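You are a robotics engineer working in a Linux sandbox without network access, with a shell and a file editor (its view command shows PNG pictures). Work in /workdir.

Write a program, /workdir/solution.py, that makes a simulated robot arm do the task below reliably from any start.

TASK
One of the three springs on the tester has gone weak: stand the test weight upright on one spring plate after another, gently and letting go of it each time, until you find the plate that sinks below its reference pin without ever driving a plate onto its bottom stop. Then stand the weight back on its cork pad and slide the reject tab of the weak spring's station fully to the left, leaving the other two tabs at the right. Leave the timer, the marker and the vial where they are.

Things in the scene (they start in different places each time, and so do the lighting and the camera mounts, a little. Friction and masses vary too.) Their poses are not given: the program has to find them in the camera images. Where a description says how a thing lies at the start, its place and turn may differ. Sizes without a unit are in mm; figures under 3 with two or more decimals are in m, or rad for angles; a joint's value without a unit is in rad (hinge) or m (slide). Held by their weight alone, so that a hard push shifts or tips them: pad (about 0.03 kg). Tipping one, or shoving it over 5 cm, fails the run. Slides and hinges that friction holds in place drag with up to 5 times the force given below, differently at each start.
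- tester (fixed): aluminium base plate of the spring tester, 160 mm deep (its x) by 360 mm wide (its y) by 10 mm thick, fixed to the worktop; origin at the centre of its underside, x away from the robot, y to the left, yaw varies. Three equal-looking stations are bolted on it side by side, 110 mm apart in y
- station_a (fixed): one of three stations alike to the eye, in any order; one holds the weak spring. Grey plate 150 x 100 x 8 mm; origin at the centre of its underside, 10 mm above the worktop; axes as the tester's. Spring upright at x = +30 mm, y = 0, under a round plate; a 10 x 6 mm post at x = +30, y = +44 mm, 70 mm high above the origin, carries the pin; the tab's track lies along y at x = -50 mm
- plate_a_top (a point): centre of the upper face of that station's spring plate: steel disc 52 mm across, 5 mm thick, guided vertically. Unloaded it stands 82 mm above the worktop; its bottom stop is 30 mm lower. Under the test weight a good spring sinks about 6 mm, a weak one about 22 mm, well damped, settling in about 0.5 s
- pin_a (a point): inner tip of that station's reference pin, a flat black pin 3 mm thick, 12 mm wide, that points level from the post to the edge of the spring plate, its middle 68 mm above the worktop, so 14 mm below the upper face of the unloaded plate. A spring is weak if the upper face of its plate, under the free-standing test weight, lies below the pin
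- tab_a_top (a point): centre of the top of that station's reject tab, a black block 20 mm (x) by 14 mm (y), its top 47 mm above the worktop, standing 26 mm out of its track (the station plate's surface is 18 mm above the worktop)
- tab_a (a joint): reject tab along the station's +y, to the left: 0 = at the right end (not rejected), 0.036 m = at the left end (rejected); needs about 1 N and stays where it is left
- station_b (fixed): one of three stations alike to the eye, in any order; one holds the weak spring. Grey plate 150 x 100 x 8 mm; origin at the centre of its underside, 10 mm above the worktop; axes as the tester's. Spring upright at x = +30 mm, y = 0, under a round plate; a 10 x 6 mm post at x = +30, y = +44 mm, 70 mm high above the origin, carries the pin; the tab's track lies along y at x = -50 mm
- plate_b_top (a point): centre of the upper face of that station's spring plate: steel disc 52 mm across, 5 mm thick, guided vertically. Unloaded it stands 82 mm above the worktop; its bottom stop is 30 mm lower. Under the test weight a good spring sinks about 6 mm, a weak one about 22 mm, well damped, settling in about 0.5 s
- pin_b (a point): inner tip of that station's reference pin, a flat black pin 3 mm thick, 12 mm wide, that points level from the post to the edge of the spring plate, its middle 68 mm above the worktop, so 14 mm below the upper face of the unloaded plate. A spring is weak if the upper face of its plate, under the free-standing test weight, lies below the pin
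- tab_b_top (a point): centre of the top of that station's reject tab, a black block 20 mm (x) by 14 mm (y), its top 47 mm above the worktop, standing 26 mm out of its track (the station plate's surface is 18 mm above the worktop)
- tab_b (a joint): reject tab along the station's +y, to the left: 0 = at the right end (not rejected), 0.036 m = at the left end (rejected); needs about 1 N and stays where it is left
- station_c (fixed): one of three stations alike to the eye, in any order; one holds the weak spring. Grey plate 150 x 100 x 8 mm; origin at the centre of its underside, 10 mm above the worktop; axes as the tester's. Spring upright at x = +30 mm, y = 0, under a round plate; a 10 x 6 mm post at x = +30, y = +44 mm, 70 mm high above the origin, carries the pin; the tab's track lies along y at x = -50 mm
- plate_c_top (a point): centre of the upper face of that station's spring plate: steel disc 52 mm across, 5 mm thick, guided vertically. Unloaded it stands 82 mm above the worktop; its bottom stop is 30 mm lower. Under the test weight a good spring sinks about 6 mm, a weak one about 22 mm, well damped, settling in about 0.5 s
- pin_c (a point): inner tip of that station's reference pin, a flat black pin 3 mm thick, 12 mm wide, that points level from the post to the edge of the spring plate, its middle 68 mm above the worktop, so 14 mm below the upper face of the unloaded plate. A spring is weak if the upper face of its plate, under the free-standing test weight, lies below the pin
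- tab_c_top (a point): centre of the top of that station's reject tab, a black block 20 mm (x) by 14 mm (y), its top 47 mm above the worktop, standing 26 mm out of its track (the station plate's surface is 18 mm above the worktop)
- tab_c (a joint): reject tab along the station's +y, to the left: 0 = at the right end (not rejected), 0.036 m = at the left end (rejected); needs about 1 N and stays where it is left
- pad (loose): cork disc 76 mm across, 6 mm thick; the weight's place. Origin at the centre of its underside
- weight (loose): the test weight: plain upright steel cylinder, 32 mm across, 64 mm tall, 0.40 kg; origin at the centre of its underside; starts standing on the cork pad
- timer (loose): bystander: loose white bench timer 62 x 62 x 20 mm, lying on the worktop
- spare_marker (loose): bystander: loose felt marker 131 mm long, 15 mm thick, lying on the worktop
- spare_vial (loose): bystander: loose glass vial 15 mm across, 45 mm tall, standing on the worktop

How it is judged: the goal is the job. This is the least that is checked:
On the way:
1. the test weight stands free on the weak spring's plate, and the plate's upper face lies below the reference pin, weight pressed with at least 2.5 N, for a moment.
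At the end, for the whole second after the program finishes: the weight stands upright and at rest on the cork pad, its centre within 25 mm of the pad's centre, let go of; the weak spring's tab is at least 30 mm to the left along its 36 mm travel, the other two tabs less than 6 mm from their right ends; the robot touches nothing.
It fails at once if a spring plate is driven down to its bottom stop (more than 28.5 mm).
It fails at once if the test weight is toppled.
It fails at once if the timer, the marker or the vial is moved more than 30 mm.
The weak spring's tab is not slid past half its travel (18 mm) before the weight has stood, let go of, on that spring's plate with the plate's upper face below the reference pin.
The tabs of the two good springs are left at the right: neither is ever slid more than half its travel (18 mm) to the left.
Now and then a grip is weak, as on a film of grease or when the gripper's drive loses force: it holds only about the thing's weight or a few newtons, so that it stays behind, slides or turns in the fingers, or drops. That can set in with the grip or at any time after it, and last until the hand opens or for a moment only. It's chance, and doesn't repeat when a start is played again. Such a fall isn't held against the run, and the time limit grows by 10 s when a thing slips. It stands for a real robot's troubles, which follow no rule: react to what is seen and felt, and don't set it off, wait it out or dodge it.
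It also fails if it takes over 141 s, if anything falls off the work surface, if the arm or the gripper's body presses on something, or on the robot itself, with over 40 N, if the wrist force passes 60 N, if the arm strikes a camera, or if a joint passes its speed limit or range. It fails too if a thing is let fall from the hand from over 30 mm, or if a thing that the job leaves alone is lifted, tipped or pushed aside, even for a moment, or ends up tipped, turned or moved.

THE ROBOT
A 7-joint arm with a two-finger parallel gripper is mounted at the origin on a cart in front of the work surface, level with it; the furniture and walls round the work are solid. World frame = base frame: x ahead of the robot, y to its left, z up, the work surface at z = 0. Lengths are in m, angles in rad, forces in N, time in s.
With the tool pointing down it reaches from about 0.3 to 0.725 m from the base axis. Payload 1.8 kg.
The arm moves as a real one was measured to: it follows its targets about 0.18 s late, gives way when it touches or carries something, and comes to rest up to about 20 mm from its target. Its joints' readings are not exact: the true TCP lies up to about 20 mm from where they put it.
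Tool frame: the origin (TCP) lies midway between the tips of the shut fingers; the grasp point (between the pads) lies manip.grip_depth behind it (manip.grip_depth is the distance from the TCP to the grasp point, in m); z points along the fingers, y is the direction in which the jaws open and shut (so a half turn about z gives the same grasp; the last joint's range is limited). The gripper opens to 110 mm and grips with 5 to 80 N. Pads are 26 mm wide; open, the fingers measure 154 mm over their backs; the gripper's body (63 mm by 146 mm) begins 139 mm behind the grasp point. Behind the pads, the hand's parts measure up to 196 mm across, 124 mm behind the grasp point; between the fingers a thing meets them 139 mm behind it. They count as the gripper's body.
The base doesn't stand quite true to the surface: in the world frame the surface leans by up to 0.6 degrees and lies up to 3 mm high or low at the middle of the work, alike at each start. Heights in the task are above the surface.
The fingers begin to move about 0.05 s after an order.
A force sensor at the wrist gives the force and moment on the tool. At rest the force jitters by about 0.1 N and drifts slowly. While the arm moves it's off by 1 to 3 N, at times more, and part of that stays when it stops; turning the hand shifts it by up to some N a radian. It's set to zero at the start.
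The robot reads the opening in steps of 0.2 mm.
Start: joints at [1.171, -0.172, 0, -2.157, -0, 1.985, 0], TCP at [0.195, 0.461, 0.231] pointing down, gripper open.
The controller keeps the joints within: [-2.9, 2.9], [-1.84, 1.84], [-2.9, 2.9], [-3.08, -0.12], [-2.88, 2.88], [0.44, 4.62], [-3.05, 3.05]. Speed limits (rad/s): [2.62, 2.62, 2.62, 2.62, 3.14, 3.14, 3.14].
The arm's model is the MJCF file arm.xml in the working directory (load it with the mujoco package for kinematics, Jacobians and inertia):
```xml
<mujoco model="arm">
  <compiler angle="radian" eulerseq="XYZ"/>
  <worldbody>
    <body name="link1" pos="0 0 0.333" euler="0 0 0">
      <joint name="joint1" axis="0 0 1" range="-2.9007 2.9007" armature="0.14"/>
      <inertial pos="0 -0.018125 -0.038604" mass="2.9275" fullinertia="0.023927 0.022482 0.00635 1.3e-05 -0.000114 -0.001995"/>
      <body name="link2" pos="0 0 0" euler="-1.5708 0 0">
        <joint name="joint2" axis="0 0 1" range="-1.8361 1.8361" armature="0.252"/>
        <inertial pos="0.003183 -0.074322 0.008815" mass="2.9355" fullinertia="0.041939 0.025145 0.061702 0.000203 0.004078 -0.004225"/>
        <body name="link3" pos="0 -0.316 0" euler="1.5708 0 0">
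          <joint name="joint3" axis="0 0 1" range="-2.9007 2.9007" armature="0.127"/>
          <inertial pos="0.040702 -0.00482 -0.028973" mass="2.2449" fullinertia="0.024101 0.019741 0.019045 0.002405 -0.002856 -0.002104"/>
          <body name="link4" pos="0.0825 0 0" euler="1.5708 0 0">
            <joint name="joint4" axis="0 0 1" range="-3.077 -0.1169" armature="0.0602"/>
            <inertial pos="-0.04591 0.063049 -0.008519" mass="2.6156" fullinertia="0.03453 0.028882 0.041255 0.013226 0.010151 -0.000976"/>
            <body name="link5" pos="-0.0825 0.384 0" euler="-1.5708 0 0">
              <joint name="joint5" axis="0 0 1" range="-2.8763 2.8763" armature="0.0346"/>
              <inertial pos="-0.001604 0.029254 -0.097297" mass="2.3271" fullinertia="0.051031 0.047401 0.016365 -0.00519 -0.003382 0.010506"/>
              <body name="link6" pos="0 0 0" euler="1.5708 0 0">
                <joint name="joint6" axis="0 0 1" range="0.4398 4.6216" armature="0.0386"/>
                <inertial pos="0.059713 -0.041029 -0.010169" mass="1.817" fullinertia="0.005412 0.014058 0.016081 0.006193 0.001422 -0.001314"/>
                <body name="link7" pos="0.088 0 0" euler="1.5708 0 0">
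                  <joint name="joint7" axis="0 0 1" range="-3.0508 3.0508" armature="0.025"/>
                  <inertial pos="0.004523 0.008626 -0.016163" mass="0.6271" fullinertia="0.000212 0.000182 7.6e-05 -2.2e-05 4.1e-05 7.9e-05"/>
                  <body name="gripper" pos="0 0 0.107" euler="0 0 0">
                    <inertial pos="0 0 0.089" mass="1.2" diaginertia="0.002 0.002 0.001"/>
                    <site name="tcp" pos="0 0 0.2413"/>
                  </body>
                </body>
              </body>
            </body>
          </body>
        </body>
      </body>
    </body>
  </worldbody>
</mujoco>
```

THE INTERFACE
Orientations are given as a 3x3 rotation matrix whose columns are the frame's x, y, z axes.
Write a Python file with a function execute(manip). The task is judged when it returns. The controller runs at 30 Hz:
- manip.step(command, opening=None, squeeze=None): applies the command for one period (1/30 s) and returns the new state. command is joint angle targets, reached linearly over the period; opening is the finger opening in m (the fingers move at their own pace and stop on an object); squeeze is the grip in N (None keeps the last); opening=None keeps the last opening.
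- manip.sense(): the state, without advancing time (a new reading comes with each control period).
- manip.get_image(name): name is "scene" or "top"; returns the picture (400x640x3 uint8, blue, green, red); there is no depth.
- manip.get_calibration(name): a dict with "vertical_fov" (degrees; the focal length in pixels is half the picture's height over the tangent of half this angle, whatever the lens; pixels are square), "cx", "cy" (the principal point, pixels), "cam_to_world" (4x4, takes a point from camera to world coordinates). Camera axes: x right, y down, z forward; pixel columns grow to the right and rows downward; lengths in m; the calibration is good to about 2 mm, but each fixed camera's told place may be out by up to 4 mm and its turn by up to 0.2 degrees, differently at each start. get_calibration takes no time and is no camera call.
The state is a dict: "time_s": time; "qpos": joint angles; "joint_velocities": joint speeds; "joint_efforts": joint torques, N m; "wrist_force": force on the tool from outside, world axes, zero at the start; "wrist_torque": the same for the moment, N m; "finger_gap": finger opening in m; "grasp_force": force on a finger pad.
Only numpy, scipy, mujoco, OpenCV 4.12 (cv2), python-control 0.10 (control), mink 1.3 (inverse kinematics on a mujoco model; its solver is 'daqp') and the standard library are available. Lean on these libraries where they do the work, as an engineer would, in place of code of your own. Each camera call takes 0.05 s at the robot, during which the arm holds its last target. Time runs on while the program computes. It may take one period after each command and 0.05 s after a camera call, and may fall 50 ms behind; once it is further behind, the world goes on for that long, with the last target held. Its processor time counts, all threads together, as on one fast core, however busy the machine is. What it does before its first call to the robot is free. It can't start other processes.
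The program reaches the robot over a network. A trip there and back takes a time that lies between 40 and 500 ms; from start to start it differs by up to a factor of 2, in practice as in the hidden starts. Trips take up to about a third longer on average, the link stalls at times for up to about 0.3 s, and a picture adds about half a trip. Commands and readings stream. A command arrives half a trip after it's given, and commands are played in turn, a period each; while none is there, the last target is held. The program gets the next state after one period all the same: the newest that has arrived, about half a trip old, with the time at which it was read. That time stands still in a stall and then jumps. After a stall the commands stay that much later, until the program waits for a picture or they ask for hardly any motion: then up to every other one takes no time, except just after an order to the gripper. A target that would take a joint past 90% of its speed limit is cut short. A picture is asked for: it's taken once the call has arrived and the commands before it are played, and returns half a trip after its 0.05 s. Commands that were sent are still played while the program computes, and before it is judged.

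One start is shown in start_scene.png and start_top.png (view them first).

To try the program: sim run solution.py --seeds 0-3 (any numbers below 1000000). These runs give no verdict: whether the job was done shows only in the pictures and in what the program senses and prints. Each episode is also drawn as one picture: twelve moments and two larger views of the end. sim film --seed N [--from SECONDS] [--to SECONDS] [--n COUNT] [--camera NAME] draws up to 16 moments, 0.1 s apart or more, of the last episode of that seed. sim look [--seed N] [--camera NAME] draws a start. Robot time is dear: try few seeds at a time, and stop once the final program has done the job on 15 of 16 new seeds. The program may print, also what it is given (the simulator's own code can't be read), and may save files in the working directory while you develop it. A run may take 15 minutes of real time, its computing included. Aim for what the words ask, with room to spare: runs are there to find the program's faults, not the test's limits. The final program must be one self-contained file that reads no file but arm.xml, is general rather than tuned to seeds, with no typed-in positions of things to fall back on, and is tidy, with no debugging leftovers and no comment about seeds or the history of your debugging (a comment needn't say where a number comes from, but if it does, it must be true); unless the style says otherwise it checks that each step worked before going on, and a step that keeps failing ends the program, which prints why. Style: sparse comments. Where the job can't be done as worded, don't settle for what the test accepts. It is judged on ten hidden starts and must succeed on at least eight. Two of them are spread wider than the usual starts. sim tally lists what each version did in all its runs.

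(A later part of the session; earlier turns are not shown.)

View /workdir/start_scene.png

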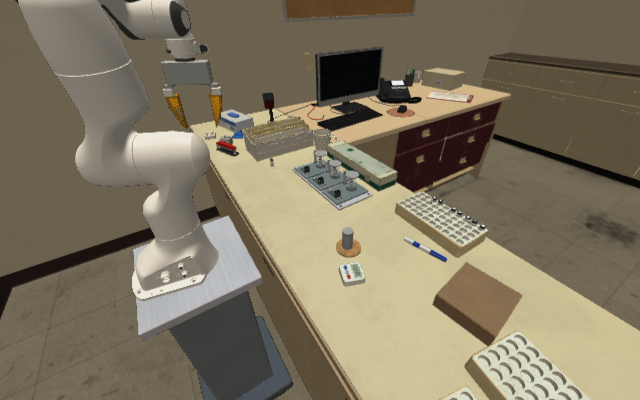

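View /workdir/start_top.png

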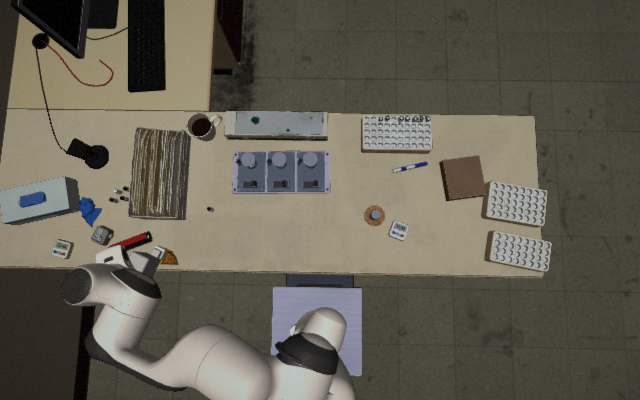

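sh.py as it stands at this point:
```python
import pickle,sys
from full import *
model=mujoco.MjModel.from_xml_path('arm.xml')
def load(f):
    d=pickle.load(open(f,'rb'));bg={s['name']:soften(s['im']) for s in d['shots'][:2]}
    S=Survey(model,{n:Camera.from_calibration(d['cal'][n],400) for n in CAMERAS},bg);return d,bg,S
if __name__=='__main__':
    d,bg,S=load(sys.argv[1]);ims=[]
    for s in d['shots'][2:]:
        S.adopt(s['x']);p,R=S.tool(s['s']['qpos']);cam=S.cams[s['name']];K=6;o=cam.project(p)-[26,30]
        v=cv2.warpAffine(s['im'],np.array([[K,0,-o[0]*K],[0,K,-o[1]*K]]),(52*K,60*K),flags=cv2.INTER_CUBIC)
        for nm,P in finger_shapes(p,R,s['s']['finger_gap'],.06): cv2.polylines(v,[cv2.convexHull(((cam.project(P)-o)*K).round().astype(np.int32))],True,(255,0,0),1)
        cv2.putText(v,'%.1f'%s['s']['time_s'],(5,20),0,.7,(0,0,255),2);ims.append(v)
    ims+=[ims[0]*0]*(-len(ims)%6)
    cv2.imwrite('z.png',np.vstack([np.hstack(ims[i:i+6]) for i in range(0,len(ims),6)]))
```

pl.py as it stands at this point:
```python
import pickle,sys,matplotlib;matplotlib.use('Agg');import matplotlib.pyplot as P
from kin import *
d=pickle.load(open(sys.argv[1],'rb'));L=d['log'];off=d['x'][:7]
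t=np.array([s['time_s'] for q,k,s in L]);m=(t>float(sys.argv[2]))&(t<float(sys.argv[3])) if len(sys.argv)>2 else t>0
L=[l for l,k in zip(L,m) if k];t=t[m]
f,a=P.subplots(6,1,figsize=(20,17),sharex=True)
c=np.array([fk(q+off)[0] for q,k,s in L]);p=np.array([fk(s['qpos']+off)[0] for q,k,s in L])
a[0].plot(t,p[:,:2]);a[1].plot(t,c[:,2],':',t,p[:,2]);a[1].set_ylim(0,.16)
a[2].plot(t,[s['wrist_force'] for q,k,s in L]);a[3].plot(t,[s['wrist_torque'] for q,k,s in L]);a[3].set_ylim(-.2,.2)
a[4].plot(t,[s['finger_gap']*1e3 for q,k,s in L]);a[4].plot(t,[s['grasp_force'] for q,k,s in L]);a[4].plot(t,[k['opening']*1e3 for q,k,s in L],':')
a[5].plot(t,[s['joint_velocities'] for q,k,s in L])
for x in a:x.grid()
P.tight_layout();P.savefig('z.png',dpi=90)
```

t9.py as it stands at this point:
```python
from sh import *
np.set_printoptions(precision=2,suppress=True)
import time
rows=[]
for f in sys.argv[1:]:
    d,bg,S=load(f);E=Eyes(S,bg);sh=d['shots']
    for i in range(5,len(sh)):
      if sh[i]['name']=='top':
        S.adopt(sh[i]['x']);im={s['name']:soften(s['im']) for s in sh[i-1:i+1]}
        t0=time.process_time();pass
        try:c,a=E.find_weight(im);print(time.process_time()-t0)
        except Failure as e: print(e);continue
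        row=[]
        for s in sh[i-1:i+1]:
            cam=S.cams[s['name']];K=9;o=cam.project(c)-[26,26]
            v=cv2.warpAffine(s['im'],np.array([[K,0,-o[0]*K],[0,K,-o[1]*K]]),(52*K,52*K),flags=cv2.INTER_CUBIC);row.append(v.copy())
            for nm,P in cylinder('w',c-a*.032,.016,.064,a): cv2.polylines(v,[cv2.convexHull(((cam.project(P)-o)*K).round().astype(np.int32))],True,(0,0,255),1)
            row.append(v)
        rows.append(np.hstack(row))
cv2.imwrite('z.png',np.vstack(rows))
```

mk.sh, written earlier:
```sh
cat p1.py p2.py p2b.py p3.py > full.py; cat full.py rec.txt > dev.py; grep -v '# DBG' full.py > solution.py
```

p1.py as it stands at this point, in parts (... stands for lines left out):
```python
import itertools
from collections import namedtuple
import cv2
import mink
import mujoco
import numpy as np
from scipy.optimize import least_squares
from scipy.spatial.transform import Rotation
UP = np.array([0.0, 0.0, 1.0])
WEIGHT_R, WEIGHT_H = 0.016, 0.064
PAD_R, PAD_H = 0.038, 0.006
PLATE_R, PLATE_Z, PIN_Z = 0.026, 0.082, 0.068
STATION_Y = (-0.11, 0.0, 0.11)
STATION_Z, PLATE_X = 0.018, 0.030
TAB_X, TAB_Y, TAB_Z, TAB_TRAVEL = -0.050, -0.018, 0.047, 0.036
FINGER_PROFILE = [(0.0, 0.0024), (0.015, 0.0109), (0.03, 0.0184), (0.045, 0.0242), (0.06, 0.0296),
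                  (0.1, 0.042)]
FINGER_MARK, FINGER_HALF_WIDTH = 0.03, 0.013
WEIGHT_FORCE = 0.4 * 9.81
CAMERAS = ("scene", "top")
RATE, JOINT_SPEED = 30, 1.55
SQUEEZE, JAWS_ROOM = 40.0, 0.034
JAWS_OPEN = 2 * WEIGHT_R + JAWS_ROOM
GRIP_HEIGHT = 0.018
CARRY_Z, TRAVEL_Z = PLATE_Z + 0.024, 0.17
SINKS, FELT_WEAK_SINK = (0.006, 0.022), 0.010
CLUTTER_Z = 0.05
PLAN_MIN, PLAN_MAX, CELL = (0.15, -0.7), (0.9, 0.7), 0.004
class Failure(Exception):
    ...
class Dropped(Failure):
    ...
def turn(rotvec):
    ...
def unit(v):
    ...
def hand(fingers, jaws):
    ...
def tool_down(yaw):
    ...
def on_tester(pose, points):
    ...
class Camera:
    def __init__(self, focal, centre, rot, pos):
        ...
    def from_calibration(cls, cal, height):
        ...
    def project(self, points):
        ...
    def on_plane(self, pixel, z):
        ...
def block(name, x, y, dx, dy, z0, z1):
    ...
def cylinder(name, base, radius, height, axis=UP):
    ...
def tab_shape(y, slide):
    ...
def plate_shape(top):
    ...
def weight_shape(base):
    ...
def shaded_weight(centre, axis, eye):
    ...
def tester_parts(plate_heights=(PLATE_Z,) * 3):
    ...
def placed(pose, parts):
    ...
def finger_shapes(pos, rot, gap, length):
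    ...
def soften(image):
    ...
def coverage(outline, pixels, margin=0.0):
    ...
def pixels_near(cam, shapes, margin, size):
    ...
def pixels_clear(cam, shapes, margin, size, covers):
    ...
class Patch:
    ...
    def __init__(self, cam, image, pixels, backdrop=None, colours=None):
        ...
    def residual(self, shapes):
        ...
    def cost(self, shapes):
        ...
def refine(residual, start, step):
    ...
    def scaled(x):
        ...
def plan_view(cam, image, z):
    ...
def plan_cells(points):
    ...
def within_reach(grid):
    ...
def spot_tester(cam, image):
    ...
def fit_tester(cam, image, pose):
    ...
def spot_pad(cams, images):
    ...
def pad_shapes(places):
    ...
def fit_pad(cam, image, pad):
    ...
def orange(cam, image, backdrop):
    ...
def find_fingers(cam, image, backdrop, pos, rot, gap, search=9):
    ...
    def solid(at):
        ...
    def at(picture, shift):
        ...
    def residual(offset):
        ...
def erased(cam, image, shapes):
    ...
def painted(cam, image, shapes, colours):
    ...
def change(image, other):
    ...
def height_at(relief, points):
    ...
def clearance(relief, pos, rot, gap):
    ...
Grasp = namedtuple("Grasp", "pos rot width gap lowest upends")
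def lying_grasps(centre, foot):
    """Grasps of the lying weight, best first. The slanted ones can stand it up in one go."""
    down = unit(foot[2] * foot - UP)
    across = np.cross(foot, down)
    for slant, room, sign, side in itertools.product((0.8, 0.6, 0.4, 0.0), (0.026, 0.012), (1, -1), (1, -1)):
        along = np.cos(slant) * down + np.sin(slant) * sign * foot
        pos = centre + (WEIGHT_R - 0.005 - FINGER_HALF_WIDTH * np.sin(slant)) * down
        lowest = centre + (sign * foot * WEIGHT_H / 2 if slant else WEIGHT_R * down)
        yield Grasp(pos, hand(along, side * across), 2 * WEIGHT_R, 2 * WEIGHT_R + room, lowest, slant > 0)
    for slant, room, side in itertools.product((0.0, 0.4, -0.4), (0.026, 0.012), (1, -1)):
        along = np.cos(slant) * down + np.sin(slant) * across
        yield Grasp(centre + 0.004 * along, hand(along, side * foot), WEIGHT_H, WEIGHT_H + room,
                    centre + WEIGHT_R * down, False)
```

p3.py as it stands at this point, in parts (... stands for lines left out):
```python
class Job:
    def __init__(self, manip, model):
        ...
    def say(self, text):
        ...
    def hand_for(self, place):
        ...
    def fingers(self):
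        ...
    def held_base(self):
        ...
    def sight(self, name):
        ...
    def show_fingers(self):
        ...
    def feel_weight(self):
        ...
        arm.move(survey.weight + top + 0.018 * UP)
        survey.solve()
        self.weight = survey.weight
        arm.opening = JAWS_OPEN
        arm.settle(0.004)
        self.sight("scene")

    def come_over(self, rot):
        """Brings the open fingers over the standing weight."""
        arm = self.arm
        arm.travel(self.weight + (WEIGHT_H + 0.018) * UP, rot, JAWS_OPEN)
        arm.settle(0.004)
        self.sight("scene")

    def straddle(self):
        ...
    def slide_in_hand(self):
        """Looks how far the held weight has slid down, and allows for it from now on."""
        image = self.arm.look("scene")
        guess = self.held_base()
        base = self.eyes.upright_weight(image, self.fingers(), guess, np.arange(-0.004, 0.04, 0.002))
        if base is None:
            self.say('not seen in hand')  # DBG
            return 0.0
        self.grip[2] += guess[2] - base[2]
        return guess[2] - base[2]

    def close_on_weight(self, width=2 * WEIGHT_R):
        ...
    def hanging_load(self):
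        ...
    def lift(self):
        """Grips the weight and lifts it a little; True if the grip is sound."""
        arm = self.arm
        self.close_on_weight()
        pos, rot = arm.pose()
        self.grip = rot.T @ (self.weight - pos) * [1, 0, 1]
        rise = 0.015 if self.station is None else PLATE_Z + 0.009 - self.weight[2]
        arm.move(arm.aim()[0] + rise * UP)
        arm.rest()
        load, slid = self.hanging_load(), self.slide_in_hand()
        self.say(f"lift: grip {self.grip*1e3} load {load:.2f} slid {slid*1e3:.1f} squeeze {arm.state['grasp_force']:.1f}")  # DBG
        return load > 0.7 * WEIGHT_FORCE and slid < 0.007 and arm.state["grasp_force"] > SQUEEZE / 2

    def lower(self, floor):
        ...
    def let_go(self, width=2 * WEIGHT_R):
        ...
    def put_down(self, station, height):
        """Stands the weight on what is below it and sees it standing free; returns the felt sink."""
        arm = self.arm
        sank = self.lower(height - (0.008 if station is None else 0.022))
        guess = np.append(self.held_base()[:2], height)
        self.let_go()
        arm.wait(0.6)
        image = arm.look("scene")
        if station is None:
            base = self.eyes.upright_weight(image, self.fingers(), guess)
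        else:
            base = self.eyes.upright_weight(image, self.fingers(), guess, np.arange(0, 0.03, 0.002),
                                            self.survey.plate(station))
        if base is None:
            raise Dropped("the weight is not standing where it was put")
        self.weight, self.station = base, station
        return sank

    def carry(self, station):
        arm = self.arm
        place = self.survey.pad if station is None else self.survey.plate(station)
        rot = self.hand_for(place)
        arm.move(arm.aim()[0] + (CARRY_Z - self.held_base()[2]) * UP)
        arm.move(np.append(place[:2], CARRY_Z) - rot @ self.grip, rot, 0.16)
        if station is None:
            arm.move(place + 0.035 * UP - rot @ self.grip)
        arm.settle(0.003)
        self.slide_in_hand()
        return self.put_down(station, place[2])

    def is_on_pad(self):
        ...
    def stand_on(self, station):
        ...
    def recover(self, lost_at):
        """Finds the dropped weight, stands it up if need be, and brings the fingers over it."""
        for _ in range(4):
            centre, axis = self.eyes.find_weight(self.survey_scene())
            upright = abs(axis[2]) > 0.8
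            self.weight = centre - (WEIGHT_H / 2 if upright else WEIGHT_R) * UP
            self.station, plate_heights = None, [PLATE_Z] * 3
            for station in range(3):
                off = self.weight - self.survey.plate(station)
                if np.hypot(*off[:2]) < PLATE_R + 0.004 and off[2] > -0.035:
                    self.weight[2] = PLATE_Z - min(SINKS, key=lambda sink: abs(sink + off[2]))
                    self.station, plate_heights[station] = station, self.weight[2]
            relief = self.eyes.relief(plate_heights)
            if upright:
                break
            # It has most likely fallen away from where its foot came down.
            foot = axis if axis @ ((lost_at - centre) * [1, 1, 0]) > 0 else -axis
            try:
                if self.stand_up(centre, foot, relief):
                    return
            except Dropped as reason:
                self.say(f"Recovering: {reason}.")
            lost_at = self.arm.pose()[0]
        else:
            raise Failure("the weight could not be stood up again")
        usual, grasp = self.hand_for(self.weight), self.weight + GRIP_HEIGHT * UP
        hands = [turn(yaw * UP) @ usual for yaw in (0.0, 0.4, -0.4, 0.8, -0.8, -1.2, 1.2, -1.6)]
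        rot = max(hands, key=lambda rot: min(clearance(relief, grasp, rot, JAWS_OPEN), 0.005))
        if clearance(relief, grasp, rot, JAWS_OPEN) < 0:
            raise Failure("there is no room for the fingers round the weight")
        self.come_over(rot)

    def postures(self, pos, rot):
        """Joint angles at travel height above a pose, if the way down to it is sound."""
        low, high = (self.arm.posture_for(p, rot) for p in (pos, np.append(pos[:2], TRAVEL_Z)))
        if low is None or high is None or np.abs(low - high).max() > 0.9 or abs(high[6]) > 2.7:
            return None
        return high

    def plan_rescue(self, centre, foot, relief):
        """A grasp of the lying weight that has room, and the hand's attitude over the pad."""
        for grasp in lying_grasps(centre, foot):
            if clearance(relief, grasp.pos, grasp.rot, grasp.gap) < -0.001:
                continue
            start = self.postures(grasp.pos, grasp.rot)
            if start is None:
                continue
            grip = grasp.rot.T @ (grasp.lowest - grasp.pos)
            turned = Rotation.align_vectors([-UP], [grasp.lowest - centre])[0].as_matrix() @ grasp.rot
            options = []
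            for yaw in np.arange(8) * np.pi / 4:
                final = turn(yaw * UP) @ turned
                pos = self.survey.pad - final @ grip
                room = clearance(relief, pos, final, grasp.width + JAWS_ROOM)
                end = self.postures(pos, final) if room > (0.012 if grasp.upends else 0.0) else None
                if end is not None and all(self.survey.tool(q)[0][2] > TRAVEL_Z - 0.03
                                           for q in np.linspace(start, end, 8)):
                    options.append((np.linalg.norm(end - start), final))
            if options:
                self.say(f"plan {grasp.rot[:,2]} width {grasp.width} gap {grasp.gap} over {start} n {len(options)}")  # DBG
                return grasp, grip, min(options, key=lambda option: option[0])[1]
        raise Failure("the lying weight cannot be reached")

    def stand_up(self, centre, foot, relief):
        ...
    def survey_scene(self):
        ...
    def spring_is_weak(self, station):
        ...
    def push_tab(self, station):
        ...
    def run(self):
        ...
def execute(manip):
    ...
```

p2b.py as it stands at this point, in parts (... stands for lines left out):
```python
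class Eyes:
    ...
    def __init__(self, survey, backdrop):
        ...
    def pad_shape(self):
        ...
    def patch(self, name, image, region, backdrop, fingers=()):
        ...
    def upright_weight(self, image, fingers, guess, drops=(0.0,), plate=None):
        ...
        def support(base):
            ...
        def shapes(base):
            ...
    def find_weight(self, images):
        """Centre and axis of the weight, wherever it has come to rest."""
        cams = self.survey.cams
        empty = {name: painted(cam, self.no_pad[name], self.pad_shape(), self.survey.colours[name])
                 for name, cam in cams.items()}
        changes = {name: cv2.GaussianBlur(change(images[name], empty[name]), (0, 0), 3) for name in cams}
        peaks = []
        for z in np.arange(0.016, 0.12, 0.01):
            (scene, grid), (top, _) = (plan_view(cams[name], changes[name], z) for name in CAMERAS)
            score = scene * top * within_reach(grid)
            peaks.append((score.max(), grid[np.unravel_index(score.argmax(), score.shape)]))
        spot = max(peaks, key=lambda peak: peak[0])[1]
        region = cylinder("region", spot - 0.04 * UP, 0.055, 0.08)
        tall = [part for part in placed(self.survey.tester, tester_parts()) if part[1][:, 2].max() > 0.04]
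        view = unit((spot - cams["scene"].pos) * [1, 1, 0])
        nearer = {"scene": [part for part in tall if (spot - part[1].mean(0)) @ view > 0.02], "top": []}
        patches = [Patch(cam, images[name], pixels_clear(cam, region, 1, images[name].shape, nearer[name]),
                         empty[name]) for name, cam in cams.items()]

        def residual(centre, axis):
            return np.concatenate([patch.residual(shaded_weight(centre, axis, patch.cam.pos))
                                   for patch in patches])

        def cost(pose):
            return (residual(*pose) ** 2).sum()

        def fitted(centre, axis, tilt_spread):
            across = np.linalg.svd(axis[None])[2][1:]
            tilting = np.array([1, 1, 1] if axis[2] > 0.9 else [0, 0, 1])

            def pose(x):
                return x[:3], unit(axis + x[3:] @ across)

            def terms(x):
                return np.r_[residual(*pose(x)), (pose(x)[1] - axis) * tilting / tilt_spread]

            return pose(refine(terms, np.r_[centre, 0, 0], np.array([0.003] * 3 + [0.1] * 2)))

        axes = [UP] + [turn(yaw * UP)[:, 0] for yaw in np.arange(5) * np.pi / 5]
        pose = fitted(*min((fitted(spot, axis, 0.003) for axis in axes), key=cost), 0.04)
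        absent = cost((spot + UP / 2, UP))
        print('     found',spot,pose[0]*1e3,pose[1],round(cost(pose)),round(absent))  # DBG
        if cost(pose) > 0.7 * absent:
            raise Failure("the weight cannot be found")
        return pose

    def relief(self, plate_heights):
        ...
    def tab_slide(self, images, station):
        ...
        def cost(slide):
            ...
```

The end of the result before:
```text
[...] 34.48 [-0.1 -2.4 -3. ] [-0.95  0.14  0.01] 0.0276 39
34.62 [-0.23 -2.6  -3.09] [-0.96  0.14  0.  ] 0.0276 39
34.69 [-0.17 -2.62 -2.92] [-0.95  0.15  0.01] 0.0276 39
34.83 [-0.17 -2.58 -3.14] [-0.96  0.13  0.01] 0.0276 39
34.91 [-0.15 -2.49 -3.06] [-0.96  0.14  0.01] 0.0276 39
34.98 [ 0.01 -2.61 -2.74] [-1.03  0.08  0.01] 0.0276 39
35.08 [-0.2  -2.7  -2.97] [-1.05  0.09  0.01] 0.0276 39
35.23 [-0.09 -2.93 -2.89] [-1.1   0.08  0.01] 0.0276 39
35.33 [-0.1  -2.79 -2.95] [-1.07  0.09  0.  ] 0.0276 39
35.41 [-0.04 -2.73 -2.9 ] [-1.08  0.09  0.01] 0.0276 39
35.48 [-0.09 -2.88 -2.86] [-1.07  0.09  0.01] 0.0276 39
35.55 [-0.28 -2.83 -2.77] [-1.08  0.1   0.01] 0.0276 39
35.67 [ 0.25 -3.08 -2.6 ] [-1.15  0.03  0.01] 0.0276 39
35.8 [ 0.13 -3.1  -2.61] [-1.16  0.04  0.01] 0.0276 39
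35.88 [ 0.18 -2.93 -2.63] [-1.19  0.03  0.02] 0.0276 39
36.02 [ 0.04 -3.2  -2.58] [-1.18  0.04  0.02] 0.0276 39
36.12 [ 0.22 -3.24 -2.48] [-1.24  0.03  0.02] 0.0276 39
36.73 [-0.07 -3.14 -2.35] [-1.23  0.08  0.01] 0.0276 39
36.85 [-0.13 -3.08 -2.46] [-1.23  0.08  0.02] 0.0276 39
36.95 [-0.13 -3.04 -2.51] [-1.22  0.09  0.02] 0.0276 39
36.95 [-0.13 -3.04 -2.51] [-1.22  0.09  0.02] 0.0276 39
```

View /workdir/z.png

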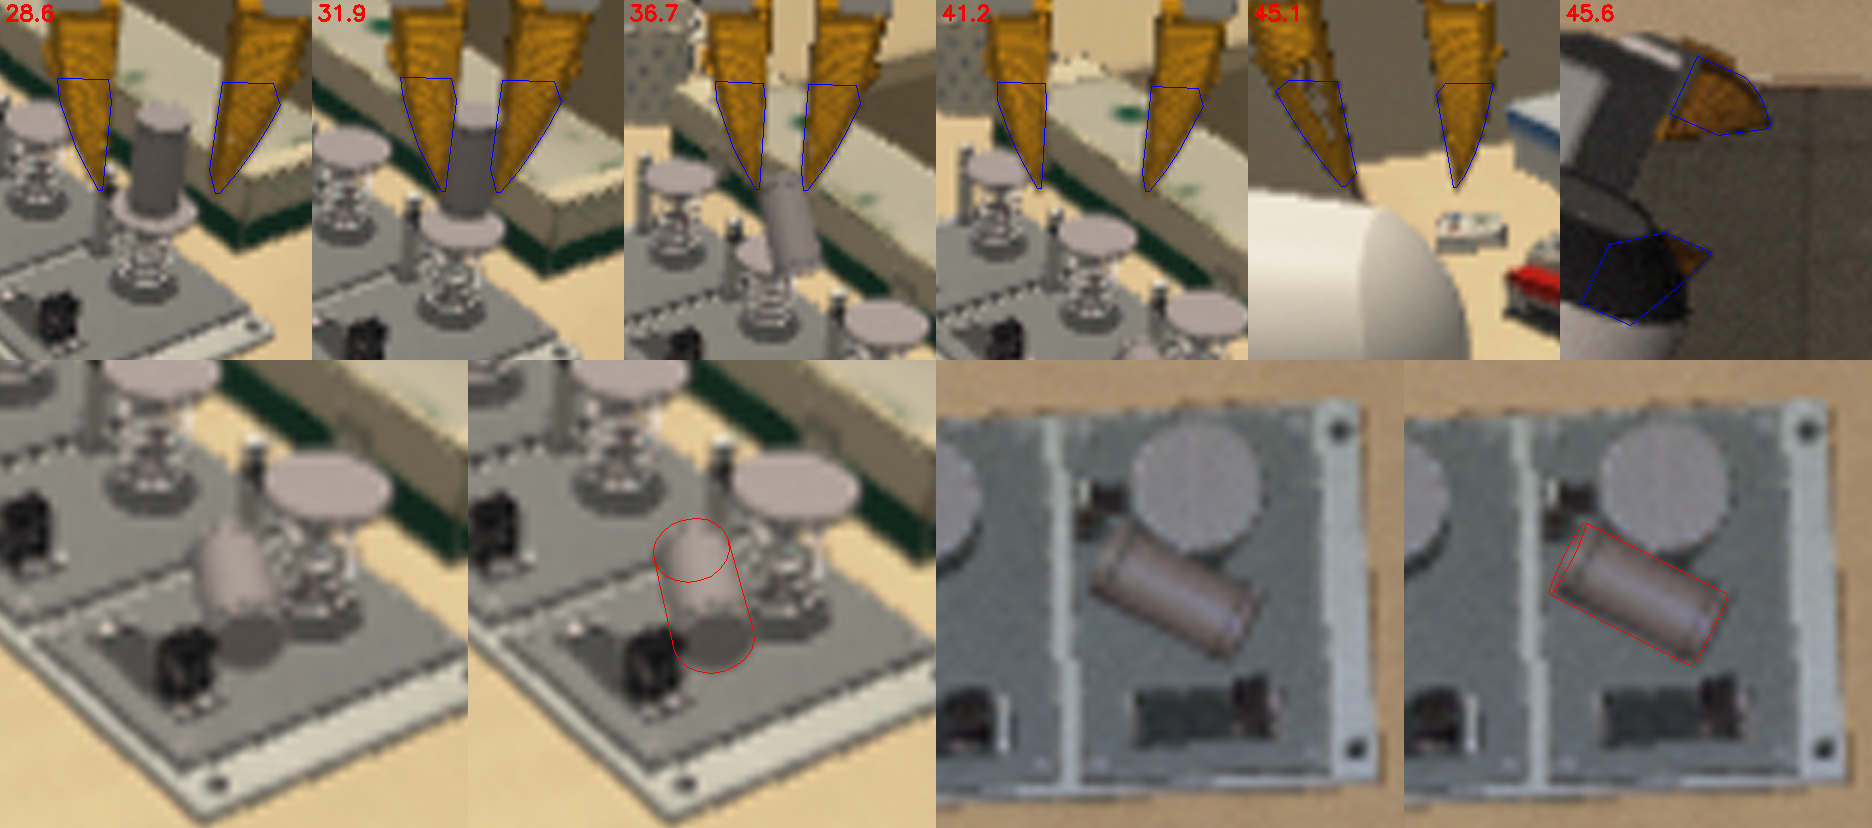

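```bash
cd /workdir; python - <<'E'
s=open('p1.py').read()
s=s.replace('''    for slant, room, sign, side in itertools.product((0.8, 0.6, 0.4, 0.0), (0.026, 0.012), (1, -1), (1, -1)):
''','''    rooms, signs = (0.026, 0.012), (1, -1)
    for slant, shift, room, sign, side in itertools.product(
            (0.8, 0.6, 0.4, 0.0), (0.0, 0.015, 0.027), rooms, signs, signs):
''').replace('''        lowest = centre + (sign''','''        pos = pos - shift * np.cos(slant) ** 2 * sign * foot
        lowest = centre + (sign''').replace("itertools.product((0.0, 0.4, -0.4), (0.026, 0.012), (1, -1))","itertools.product((0.0, 0.4, -0.4, 0.7, -0.7), rooms, signs)")
open('p1.py','w').write(s)
s=open('p3.py').read()
s=s.replace('''        if base is None:
            self.say('not seen in hand')  # DBG
            return 0.0
''','''        if base is None:
            return None
''').replace('''Looks how far the held weight has slid down, and allows for it from now on."""''','''How far the held weight has slid down, allowed for from now on; None if it is askew."""''')
s=s.replace('''slid {slid*1e3:.1f}''','''slid {(slid or 0)*1e3:.1f}''')
s=s.replace('''        return load > 0.7 * WEIGHT_FORCE and slid < 0.007 and arm.state["grasp_force"] > SQUEEZE / 2
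''','''        firm = load > 0.7 * WEIGHT_FORCE and arm.state["grasp_force"] > SQUEEZE / 2
        return firm and slid is not None and slid < 0.007
''')
s=s.replace('''        self.slide_in_hand()
        return self.put_down(station, place[2])
''','''        if self.slide_in_hand() is None:
            self.unload()
            raise Dropped("the weight has turned in the fingers")
        return self.put_down(station, place[2])

    def unload(self):
        """Puts a weight that is held askew down on the pad, where it is easy to take up again."""
        arm, pad = self.arm, self.survey.pad
        self.grip = np.zeros(3)
        arm.travel(pad + (WEIGHT_H + 0.012) * UP, self.hand_for(pad))
        arm.rest()
        self.lower(PAD_H + 0.008)
        self.let_go()
''')
open('p3.py','w').write(s)
E
sh mk.sh; cat > t10.py <<'E'
from sh import *
import time,collections
d,bg,S=load('data/d4.pkl');S.adopt(d['x']);E=Eyes(S,bg);rel=E.relief([PLATE_Z]*3)
class Mp:
    def sense(s): return d['log'][0][2]
J=Job.__new__(Job);J.survey=S;J.arm=Arm(Mp(),S,.2);J.say=lambda t:None
def tryit(c,a):
    try:g=J.plan_rescue(c,a,rel)[0];return 'upend' if g.upends else 'lay'
    except Failure as e:return 'none'
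print(tryit(np.array([.5639,-.031,.034]),unit(np.array([.47,.88,0]))),tryit(np.array([.6574,.0656,.016]),unit(np.array([-.01,1,0]))))
rng=np.random.default_rng(0);n=collections.Counter();tm=0
while sum(n.values())<120:
    c=on_tester(S.tester,[rng.uniform(-.12,.12),rng.uniform(-.33,.15),0]);h=height_at(rel,c);c[2]=h+.016;a=turn(UP*rng.uniform(0,6.3))[:,0]
    P=np.array([c+u*a+v*np.cross(a,UP) for u in np.linspace(-.032,.032,9) for v in(-.012,0,.012)])
    if h>.02 or height_at(rel,P).max()>h+.003: continue
    t=time.process_time();n[('tester' if h>.009 else 'table',tryit(c,a))]+=1;tm=max(tm,time.process_time()-t)
print(n,tm)
E
OMP_NUM_THREADS=1 python t10.py
```

```text
     tester score 0.7650240659713745
     pad score 0.27542907 0.10541038
none lay
Counter({('table', 'upend'): 67, ('tester', 'upend'): 20, ('tester', 'lay'): 14, ('table', 'lay'): 9, ('tester', 'none'): 7, ('table', 'none'): 3}) 0.4628590079999997
```

```bash
cd /workdir; (cat dev.py inj.txt; echo "inject({2:(42,7,.045)})") > inj2.py;  (cat dev.py inj.txt; cat <<'E'
inject({2:(62,9,.05)})
_lg=lying_grasps; _n=[0]
def lying_grasps(c,f):
    _n[0]+=1
    return [g for g in _lg(c,f) if _n[0]>1 or g.width>.05]
E
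) > inj3.py
(sim run inj2.py --seeds 3; sim run inj3.py --seeds 1) | grep -v 'core\|score\|sight'
```

```text
seed 3: ran (40.48 s, 1.17 s of it while the program computed)
  peaks (forces smoothed over 0.04 s; joint_speed as a share of its limit): {'wrist_N': 4.77, 'joint_speed': 0.51}
  printed:
      1.5 s  trip 0.24 tester [0.56 0.07 0.03] pad [ 0.48 -0.31  0.01]
     11.2 s  touch [-0.1   0.88  3.11]
         seen [ 0.04  1.18 -6.27] 109 0.47 274 1525
     18.6 s  lift: grip [-0.88 -0.   22.83] load 3.99 slid 6.3 squeeze 40.0
         seen [-0.36 -0.23  0.01] 73 0.46 78 537
     26.7 s  lowered: load 0.70 0.07 at 74.9 sank 5.5
         seen [ 0.41  0.95 -8.07] 134 0.47 523 1356
     28.6 s  Plate 1 from the right stands 6 mm above its pin.
         seen [-0.35 -0.46 -0.07] 73 0.41 72 597
     31.9 s  lift: grip [ 0.14 -0.   23.55] load 3.84 slid 0.1 squeeze 40.0
     34.0 s  Recovering: the weight slipped out of the fingers.
         found [0.66 0.04 0.06] [665.08  47.29  52.74] [-0.01  0.    1.  ] 678 1394
    Stopped: there is no room for the fingers round the weight.
    data/r_562_67.pkl
seed 3 drawn, picture: /workdir/pics/film_23_3.png
1 run
seed 1: ran (116.85 s, 2.26 s of it while the program computed)
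  peaks (forces smoothed over 0.04 s; joint_speed as a share of its limit): {'wrist_N': 10.74, 'joint_speed': 0.59}
  printed:
      1.6 s  trip 0.27 tester [0.46 0.17 0.18] pad [ 0.46 -0.28  0.01]
     11.9 s  touch [-0.13  0.91  3.79]
         seen [ 0.3   1.59 -2.44] 77 0.51 203 1149
     19.3 s  lift: grip [-0.79 -0.   19.11] load 3.97 slid 2.4 squeeze 40.0
         seen [-0.9   0.65  2.05] 71 0.39 51 996
     29.4 s  lowered: load 0.76 0.58 at 63.0 sank 16.9
         seen [ -0.74  -0.63 -23.4 ] 126 0.54 361 1883
     31.4 s  Plate 1 from the right stands 9 mm below its pin.
         seen [-0.71  1.09 -0.33] 68 0.45 58 939
     35.0 s  lift: grip [-1.68 -0.   20.94] load 3.90 slid 0.3 squeeze 40.0
     38.0 s  Recovering: the weight slipped out of the fingers.
         found [ 0.46 -0.23  0.02] [ 464.74 -225.31   15.65] [ 0.14  0.99 -0.1 ] 699 3946
     43.3 s  plan [-0.01 -0.1  -0.99] width 0.064 gap 0.09 over [-0.39 -0.09 -0.01 -2.23 -0.15  2.18 -0.19] n 6
     60.1 s  lowered: load 0.42 -1.73 at 4.5 sank 0.4
         found [ 0.46 -0.28  0.02] [ 463.09 -284.7    17.19] [0.14 0.99 0.  ] 963 4092
     66.7 s  plan [-0.1  -0.71 -0.7 ] width 0.032 gap 0.057999999999999996 over [-0.14  0.02 -0.01 -2.29 -0.98  2.07 -0.98] n 3
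     86.7 s  lowered: load 0.61 -1.51 at 6.8 sank 0.9
         seen [ 1.73 -2.82 -0.  ] 227 0.93 511 2816
    108.8 s  pushed [-4.91 38.1   4.06] 0.06319999999999999 [ 1.72 -6.46 -0.08]
    115.2 s  tabs [35.  2.  0.] x [ -1.7   -4.2    5.82 -13.58  27.84  -8.64  -0.     0.61   0.63   0.7 ] res 1.2
         seen [ 0.   -0.52 -0.  ] 229 0.8 439 2670
    115.2 s  Done: station 1 from the right is rejected and the weight is on its pad.
    data/r_455_164.pkl
seed 1 drawn, picture: /workdir/pics/film_24_1.png
1 run
```

```bash
cd /workdir; cp data/r_562_67.pkl data/d5.pkl; python pl.py data/d5.pkl 14 20; cp z.png za.png; python t9.py data/d5.pkl | grep found; python -c "
import cv2,numpy as np
a=cv2.imread('za.png')[250:1280];b=cv2.imread('z.png')[:,:1800];cv2.imwrite('z.png',np.vstack([a,b]))
from sh import *
d,bg,S=load('data/d5.pkl');S.adopt(d['x']);E=Eyes(S,bg);rel=E.relief([PLATE_Z]*3)
print([round(clearance(rel,np.array([.665,.047,.038]),tool_down(y),.066),3) for y in np.arange(-2.2,.8,.2)])
print(height_at(rel,np.c_[np.arange(.62,.72,.004),np.full(25,.047)]))"
```

View /workdir/z.png

```text
     found [0.66 0.04 0.06] [665.08  47.29  52.74] [-0.01  0.    1.  ] 678 1394
     tester score 0.7650240659713745
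     pad score 0.27542907 0.10541038
[np.float64(-0.012), np.float64(-0.012), np.float64(-0.012), np.float64(0.038), np.float64(0.012), np.float64(-0.012), np.float64(-0.012), np.float64(-0.02), np.float64(-0.028), np.float64(-0.028), np.float64(-0.02), np.float64(-0.028), np.float64(-0.028), np.float64(-0.012), np.float64(-0.012)]
[0.018 0.018 0.018 0.018 0.018 0.018 0.01  0.01  0.    0.    0.    0.
 0.    0.    0.    0.    0.    0.    0.05  0.05  0.05  0.05  0.    0.
 0.05 ]
```

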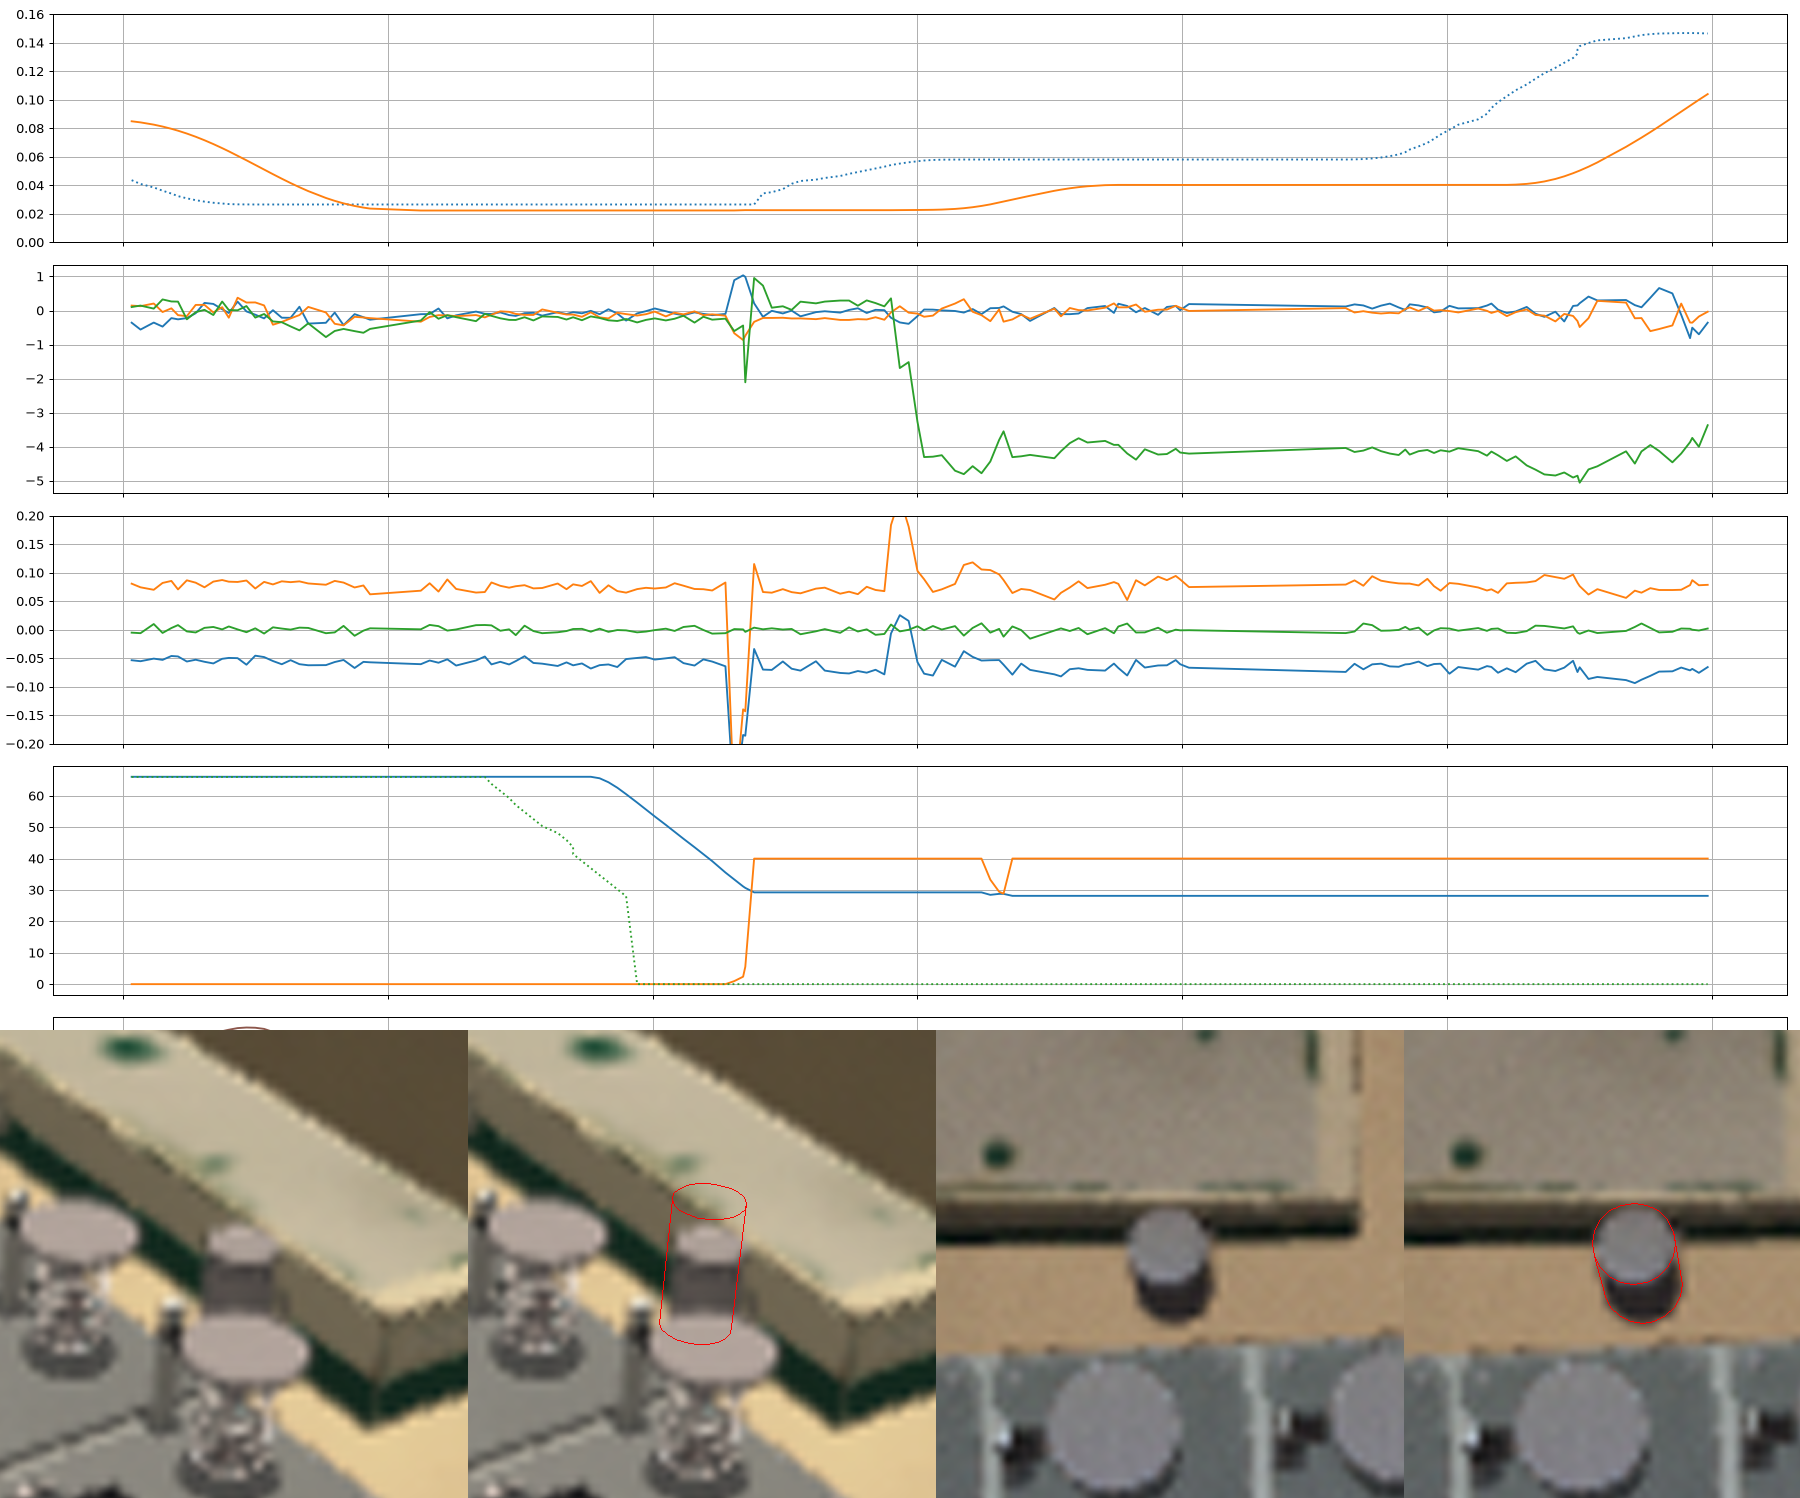

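```bash
cd /workdir; python - <<'E'
s=open('p2b.py').read()
s=s.replace('''        axes = [UP] + [turn(yaw * UP)[:, 0] for yaw in np.arange(5) * np.pi / 5]
        pose = fitted(*min((fitted(spot, axis, 0.003) for axis in axes), key=cost), 0.04)
''','''        starts = [(spot, turn(yaw * UP)[:, 0]) for yaw in np.arange(5) * np.pi / 5]
        starts += [(cams["top"].on_plane(cams["top"].project(spot), floor + WEIGHT_H / 2), UP)
                   for floor in (0.0, STATION_Z, *(PLATE_Z - sink for sink in SINKS))]
        pose = fitted(*min((fitted(*start, 0.003) for start in starts), key=cost), 0.04)
''')
open('p2b.py','w').write(s)
s=open('p3.py').read()
a=s.index("        usual, grasp");b=s.index("    def postures")
s=s[:a]+'''        usual, grasp = self.hand_for(self.weight), self.weight + GRIP_HEIGHT * UP
        for gap, yaw in itertools.product((JAWS_OPEN, 0.048), sorted(np.arange(-2.0, 1.2, 0.15), key=abs)):
            rot = turn(yaw * UP) @ usual
            if clearance(relief, grasp, rot, gap + 0.004) > 0.003:
                return self.come_over(rot, gap)
        raise Failure("there is no room for the fingers round the weight")

'''+s[b:]
s=s.replace("def come_over(self, rot):","def come_over(self, rot, gap=JAWS_OPEN):").replace("* UP, rot, JAWS_OPEN)\n        arm.settle","* UP, rot, gap)\n        arm.settle")
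s=s.replace("def postures(","def posture_over(").replace("self.postures(","self.posture_over(")
s=s.replace('''        arm.move(np.append(place[:2], CARRY_Z) - rot''','''        arm.move(np.append(place[:2], CARRY_Z) - rot''')
open('p3.py','w').write(s)
E
sh mk.sh; OMP_NUM_THREADS=1 python t9.py data/d?.pkl | grep -v score; grep -n "come_over" p3.py
(cat dev.py inj.txt; echo "inject({2:(42,7,.045)})") > inj2.py; (cat dev.py inj.txt; echo "inject({2:(44,5,.040)})") > inj3.py
(sim run inj2.py --seeds 3; sim run inj3.py --seeds 7) | grep -v 'core\|score\|sight'
```

```text
     found [ 0.59 -0.13  0.02] [ 605.76 -132.14   14.32] [ 1.    0.06 -0.01] 424 2255
0.946695144
     found [ 0.54 -0.2   0.05] [ 540.77 -196.4    38.64] [-0.01 -0.02  1.  ] 399 2442
0.9109870309999999
     found [0.6  0.07 0.07] [604.91  60.41  71.54] [-0.14  0.99  0.  ] 993 2572
0.93940337
     found [0.65 0.08 0.03] [657.43  65.56  14.29] [-0.01  1.    0.02] 174 1593
0.8618307120000006
     found [ 0.57 -0.03  0.02] [563.89 -31.06  31.25] [ 0.47  0.88 -0.  ] 233 1101
1.121996341
     found [0.66 0.04 0.06] [671.7   48.66  29.79] [-0.03 -0.    1.  ] 156 1394
0.7592200120000001
91:    def come_over(self, rot, gap=JAWS_OPEN):
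260:                return self.come_over(rot, gap)
315:        self.come_over(self.hand_for(self.weight))
seed 3: ran (134.13 s, 1.84 s of it while the program computed)
  peaks (forces smoothed over 0.04 s; joint_speed as a share of its limit): {'wrist_N': 8.05, 'joint_speed': 0.59}
  printed:
      1.4 s  trip 0.24 tester [0.56 0.07 0.03] pad [ 0.48 -0.31  0.01]
     11.2 s  touch [-0.01  0.82  2.96]
         seen [ 0.35  1.03 -0.74] 108 0.62 309 1502
     18.6 s  lift: grip [-0.9 -0.  17.3] load 3.92 slid 0.7 squeeze 40.0
         seen [-0.53 -0.35 -0.13] 71 0.44 82 535
     26.7 s  lowered: load 0.72 -0.10 at 75.1 sank 5.8
         seen [ 0.38  0.52 -7.99] 135 0.47 486 1336
     28.6 s  Plate 1 from the right stands 6 mm above its pin.
         seen [-0.57  0.09 -0.21] 73 0.38 71 628
     31.9 s  lift: grip [-0.34 -0.   18.52] load 3.88 slid 0.2 squeeze 40.0
         seen [  4.24  -3.29 -25.68] 80 3.13 724 1024
     43.7 s  lowered: load 0.49 -2.51 at 60.6 sank 1.1
     44.4 s  Recovering: the weight has turned in the fingers.
         found [ 0.48 -0.27  0.02] [ 479.07 -265.16   16.98] [ 0.02  0.99 -0.13] 859 4129
     49.8 s  plan [-0.01 -0.8  -0.6 ] width 0.032 gap 0.057999999999999996 over [-0.04  0.04 -0.01 -2.34 -1.14  2.05 -0.88] n 3
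     70.8 s  lowered: load 0.78 -1.53 at 5.7 sank 0.6
         seen [-0.23  0.81 -0.  ] 233 0.63 409 2781
         seen [-0.48  0.2  -0.31] 108 0.52 291 1530
     87.3 s  lift: grip [ 0.61 -0.   19.47] load 3.80 slid 0.3 squeeze 40.0
         seen [ 0.02 -0.15 -2.05] 66 0.42 65 486
     97.2 s  lowered: load 0.73 0.42 at 63.6 sank 15.5
         seen [  0.19   0.62 -24.63] 109 0.51 534 1434
     99.0 s  Plate 2 from the right stands 11 mm below its pin.
         seen [ 0.35 -0.13 -0.15] 62 0.45 61 475
    103.8 s  lift: grip [ 0.95 -0.   19.02] load 4.10 slid 0.1 squeeze 40.0
         seen [0.18 0.43 0.56] 109 0.54 254 1627
    113.3 s  lowered: load 0.22 -1.19 at 3.9 sank 0.4
         seen [-1.12 -0.01 -0.  ] 234 0.57 347 2636
    126.3 s  pushed [-2.47 37.94  0.16] 0.05479999999999998 [ 0.32 -7.18 -0.49]
    132.4 s  tabs [ 2. 35.  0.] x [ -4.18  -6.72   9.87 -15.87  27.79  -8.97  -0.     0.36  -1.1    0.16] res 1.0
         seen [-0.04  0.05 -0.  ] 231 0.44 347 2617
    132.4 s  Done: station 2 from the right is rejected and the weight is on its pad.
    data/r_562_67.pkl
seed 3 drawn, picture: /workdir/pics/film_25_3.png
1 run
seed 7: ran (132.47 s, 1.93 s of it while the program computed)
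  peaks (forces smoothed over 0.04 s; joint_speed as a share of its limit): {'wrist_N': 9.64, 'joint_speed': 0.56}
  printed:
      2.1 s  trip 0.46 tester [ 0.55  0.09 -0.11] pad [ 0.53 -0.22  0.01]
     13.1 s  touch [-0.02  0.65  4.5 ]
         seen [-0.88  0.45  0.4 ] 104 0.44 239 1260
     21.5 s  lift: grip [-0.73 -0.   16.77] load 3.97 slid -0.4 squeeze 40.0
         seen [-0.84 -0.46  0.49] 85 0.37 84 522
     30.0 s  lowered: load 0.75 -1.05 at 74.4 sank 7.3
         seen [-0.59  0.02 -6.31] 136 0.57 582 1784
     32.2 s  Plate 1 from the right stands 8 mm above its pin.
         seen [-0.22  0.42 -0.63] 85 0.47 87 760
     36.3 s  lift: grip [-1.13 -0.   15.01] load 3.95 slid 0.6 squeeze 40.0
     38.6 s  Recovering: the weight slipped out of the fingers.
         found [ 0.67 -0.02  0.02] [667.77 -16.81  14.62] [ 0.12  0.99 -0.  ] 350 2722
     43.8 s  plan [ 0.07  0.56 -0.83] width 0.032 gap 0.057999999999999996 over [-0.32  0.48 -0.01 -1.54  0.58  1.84  1.14] n 3
     68.1 s  lowered: load 0.71 -3.66 at 7.4 sank 1.1
         seen [-5.76  0.66 -0.  ] 179 0.56 307 2045
         seen [-0.26  0.62 -1.33] 98 0.5 240 1221
     82.9 s  lift: grip [ 1.73 -0.   19.56] load 3.89 slid 1.3 squeeze 40.0
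         seen [-0.52  0.03  2.12] 53 0.41 55 355
     93.3 s  lowered: load 0.73 0.64 at 63.4 sank 17.9
         seen [ -0.73  -0.19 -23.6 ] 113 0.45 470 1398
     95.7 s  Plate 2 from the right stands 10 mm below its pin.
         seen [0. 0. 0.] 72 0.38 67 486
     99.8 s  lift: grip [ 1.24 -0.   21.83] load 4.14 slid 0.0 squeeze 40.0
         seen [-0.94  0.64  0.17] 102 0.52 174 1407
    109.6 s  lowered: load 0.60 -3.66 at 5.7 sank 0.3
         seen [-1.09  0.94 -0.  ] 176 0.51 264 2058
    124.1 s  pushed [ 3.89 39.11  2.25] 0.06559999999999998 [-0.55 -5.37  0.43]
    130.7 s  tabs [ 3. 35.  0.] x [ -0.38  -2.97   5.49 -14.57  33.09  -2.93  -0.    -1.29  -0.63   0.84] res 1.2
         seen [-0.36 -0.76 -0.  ] 176 0.37 218 1983
    130.7 s  Done: station 2 from the right is rejected and the weight is on its pad.
    data/r_546_87.pkl
seed 7 drawn, picture: /workdir/pics/film_26_7.png
1 run
```

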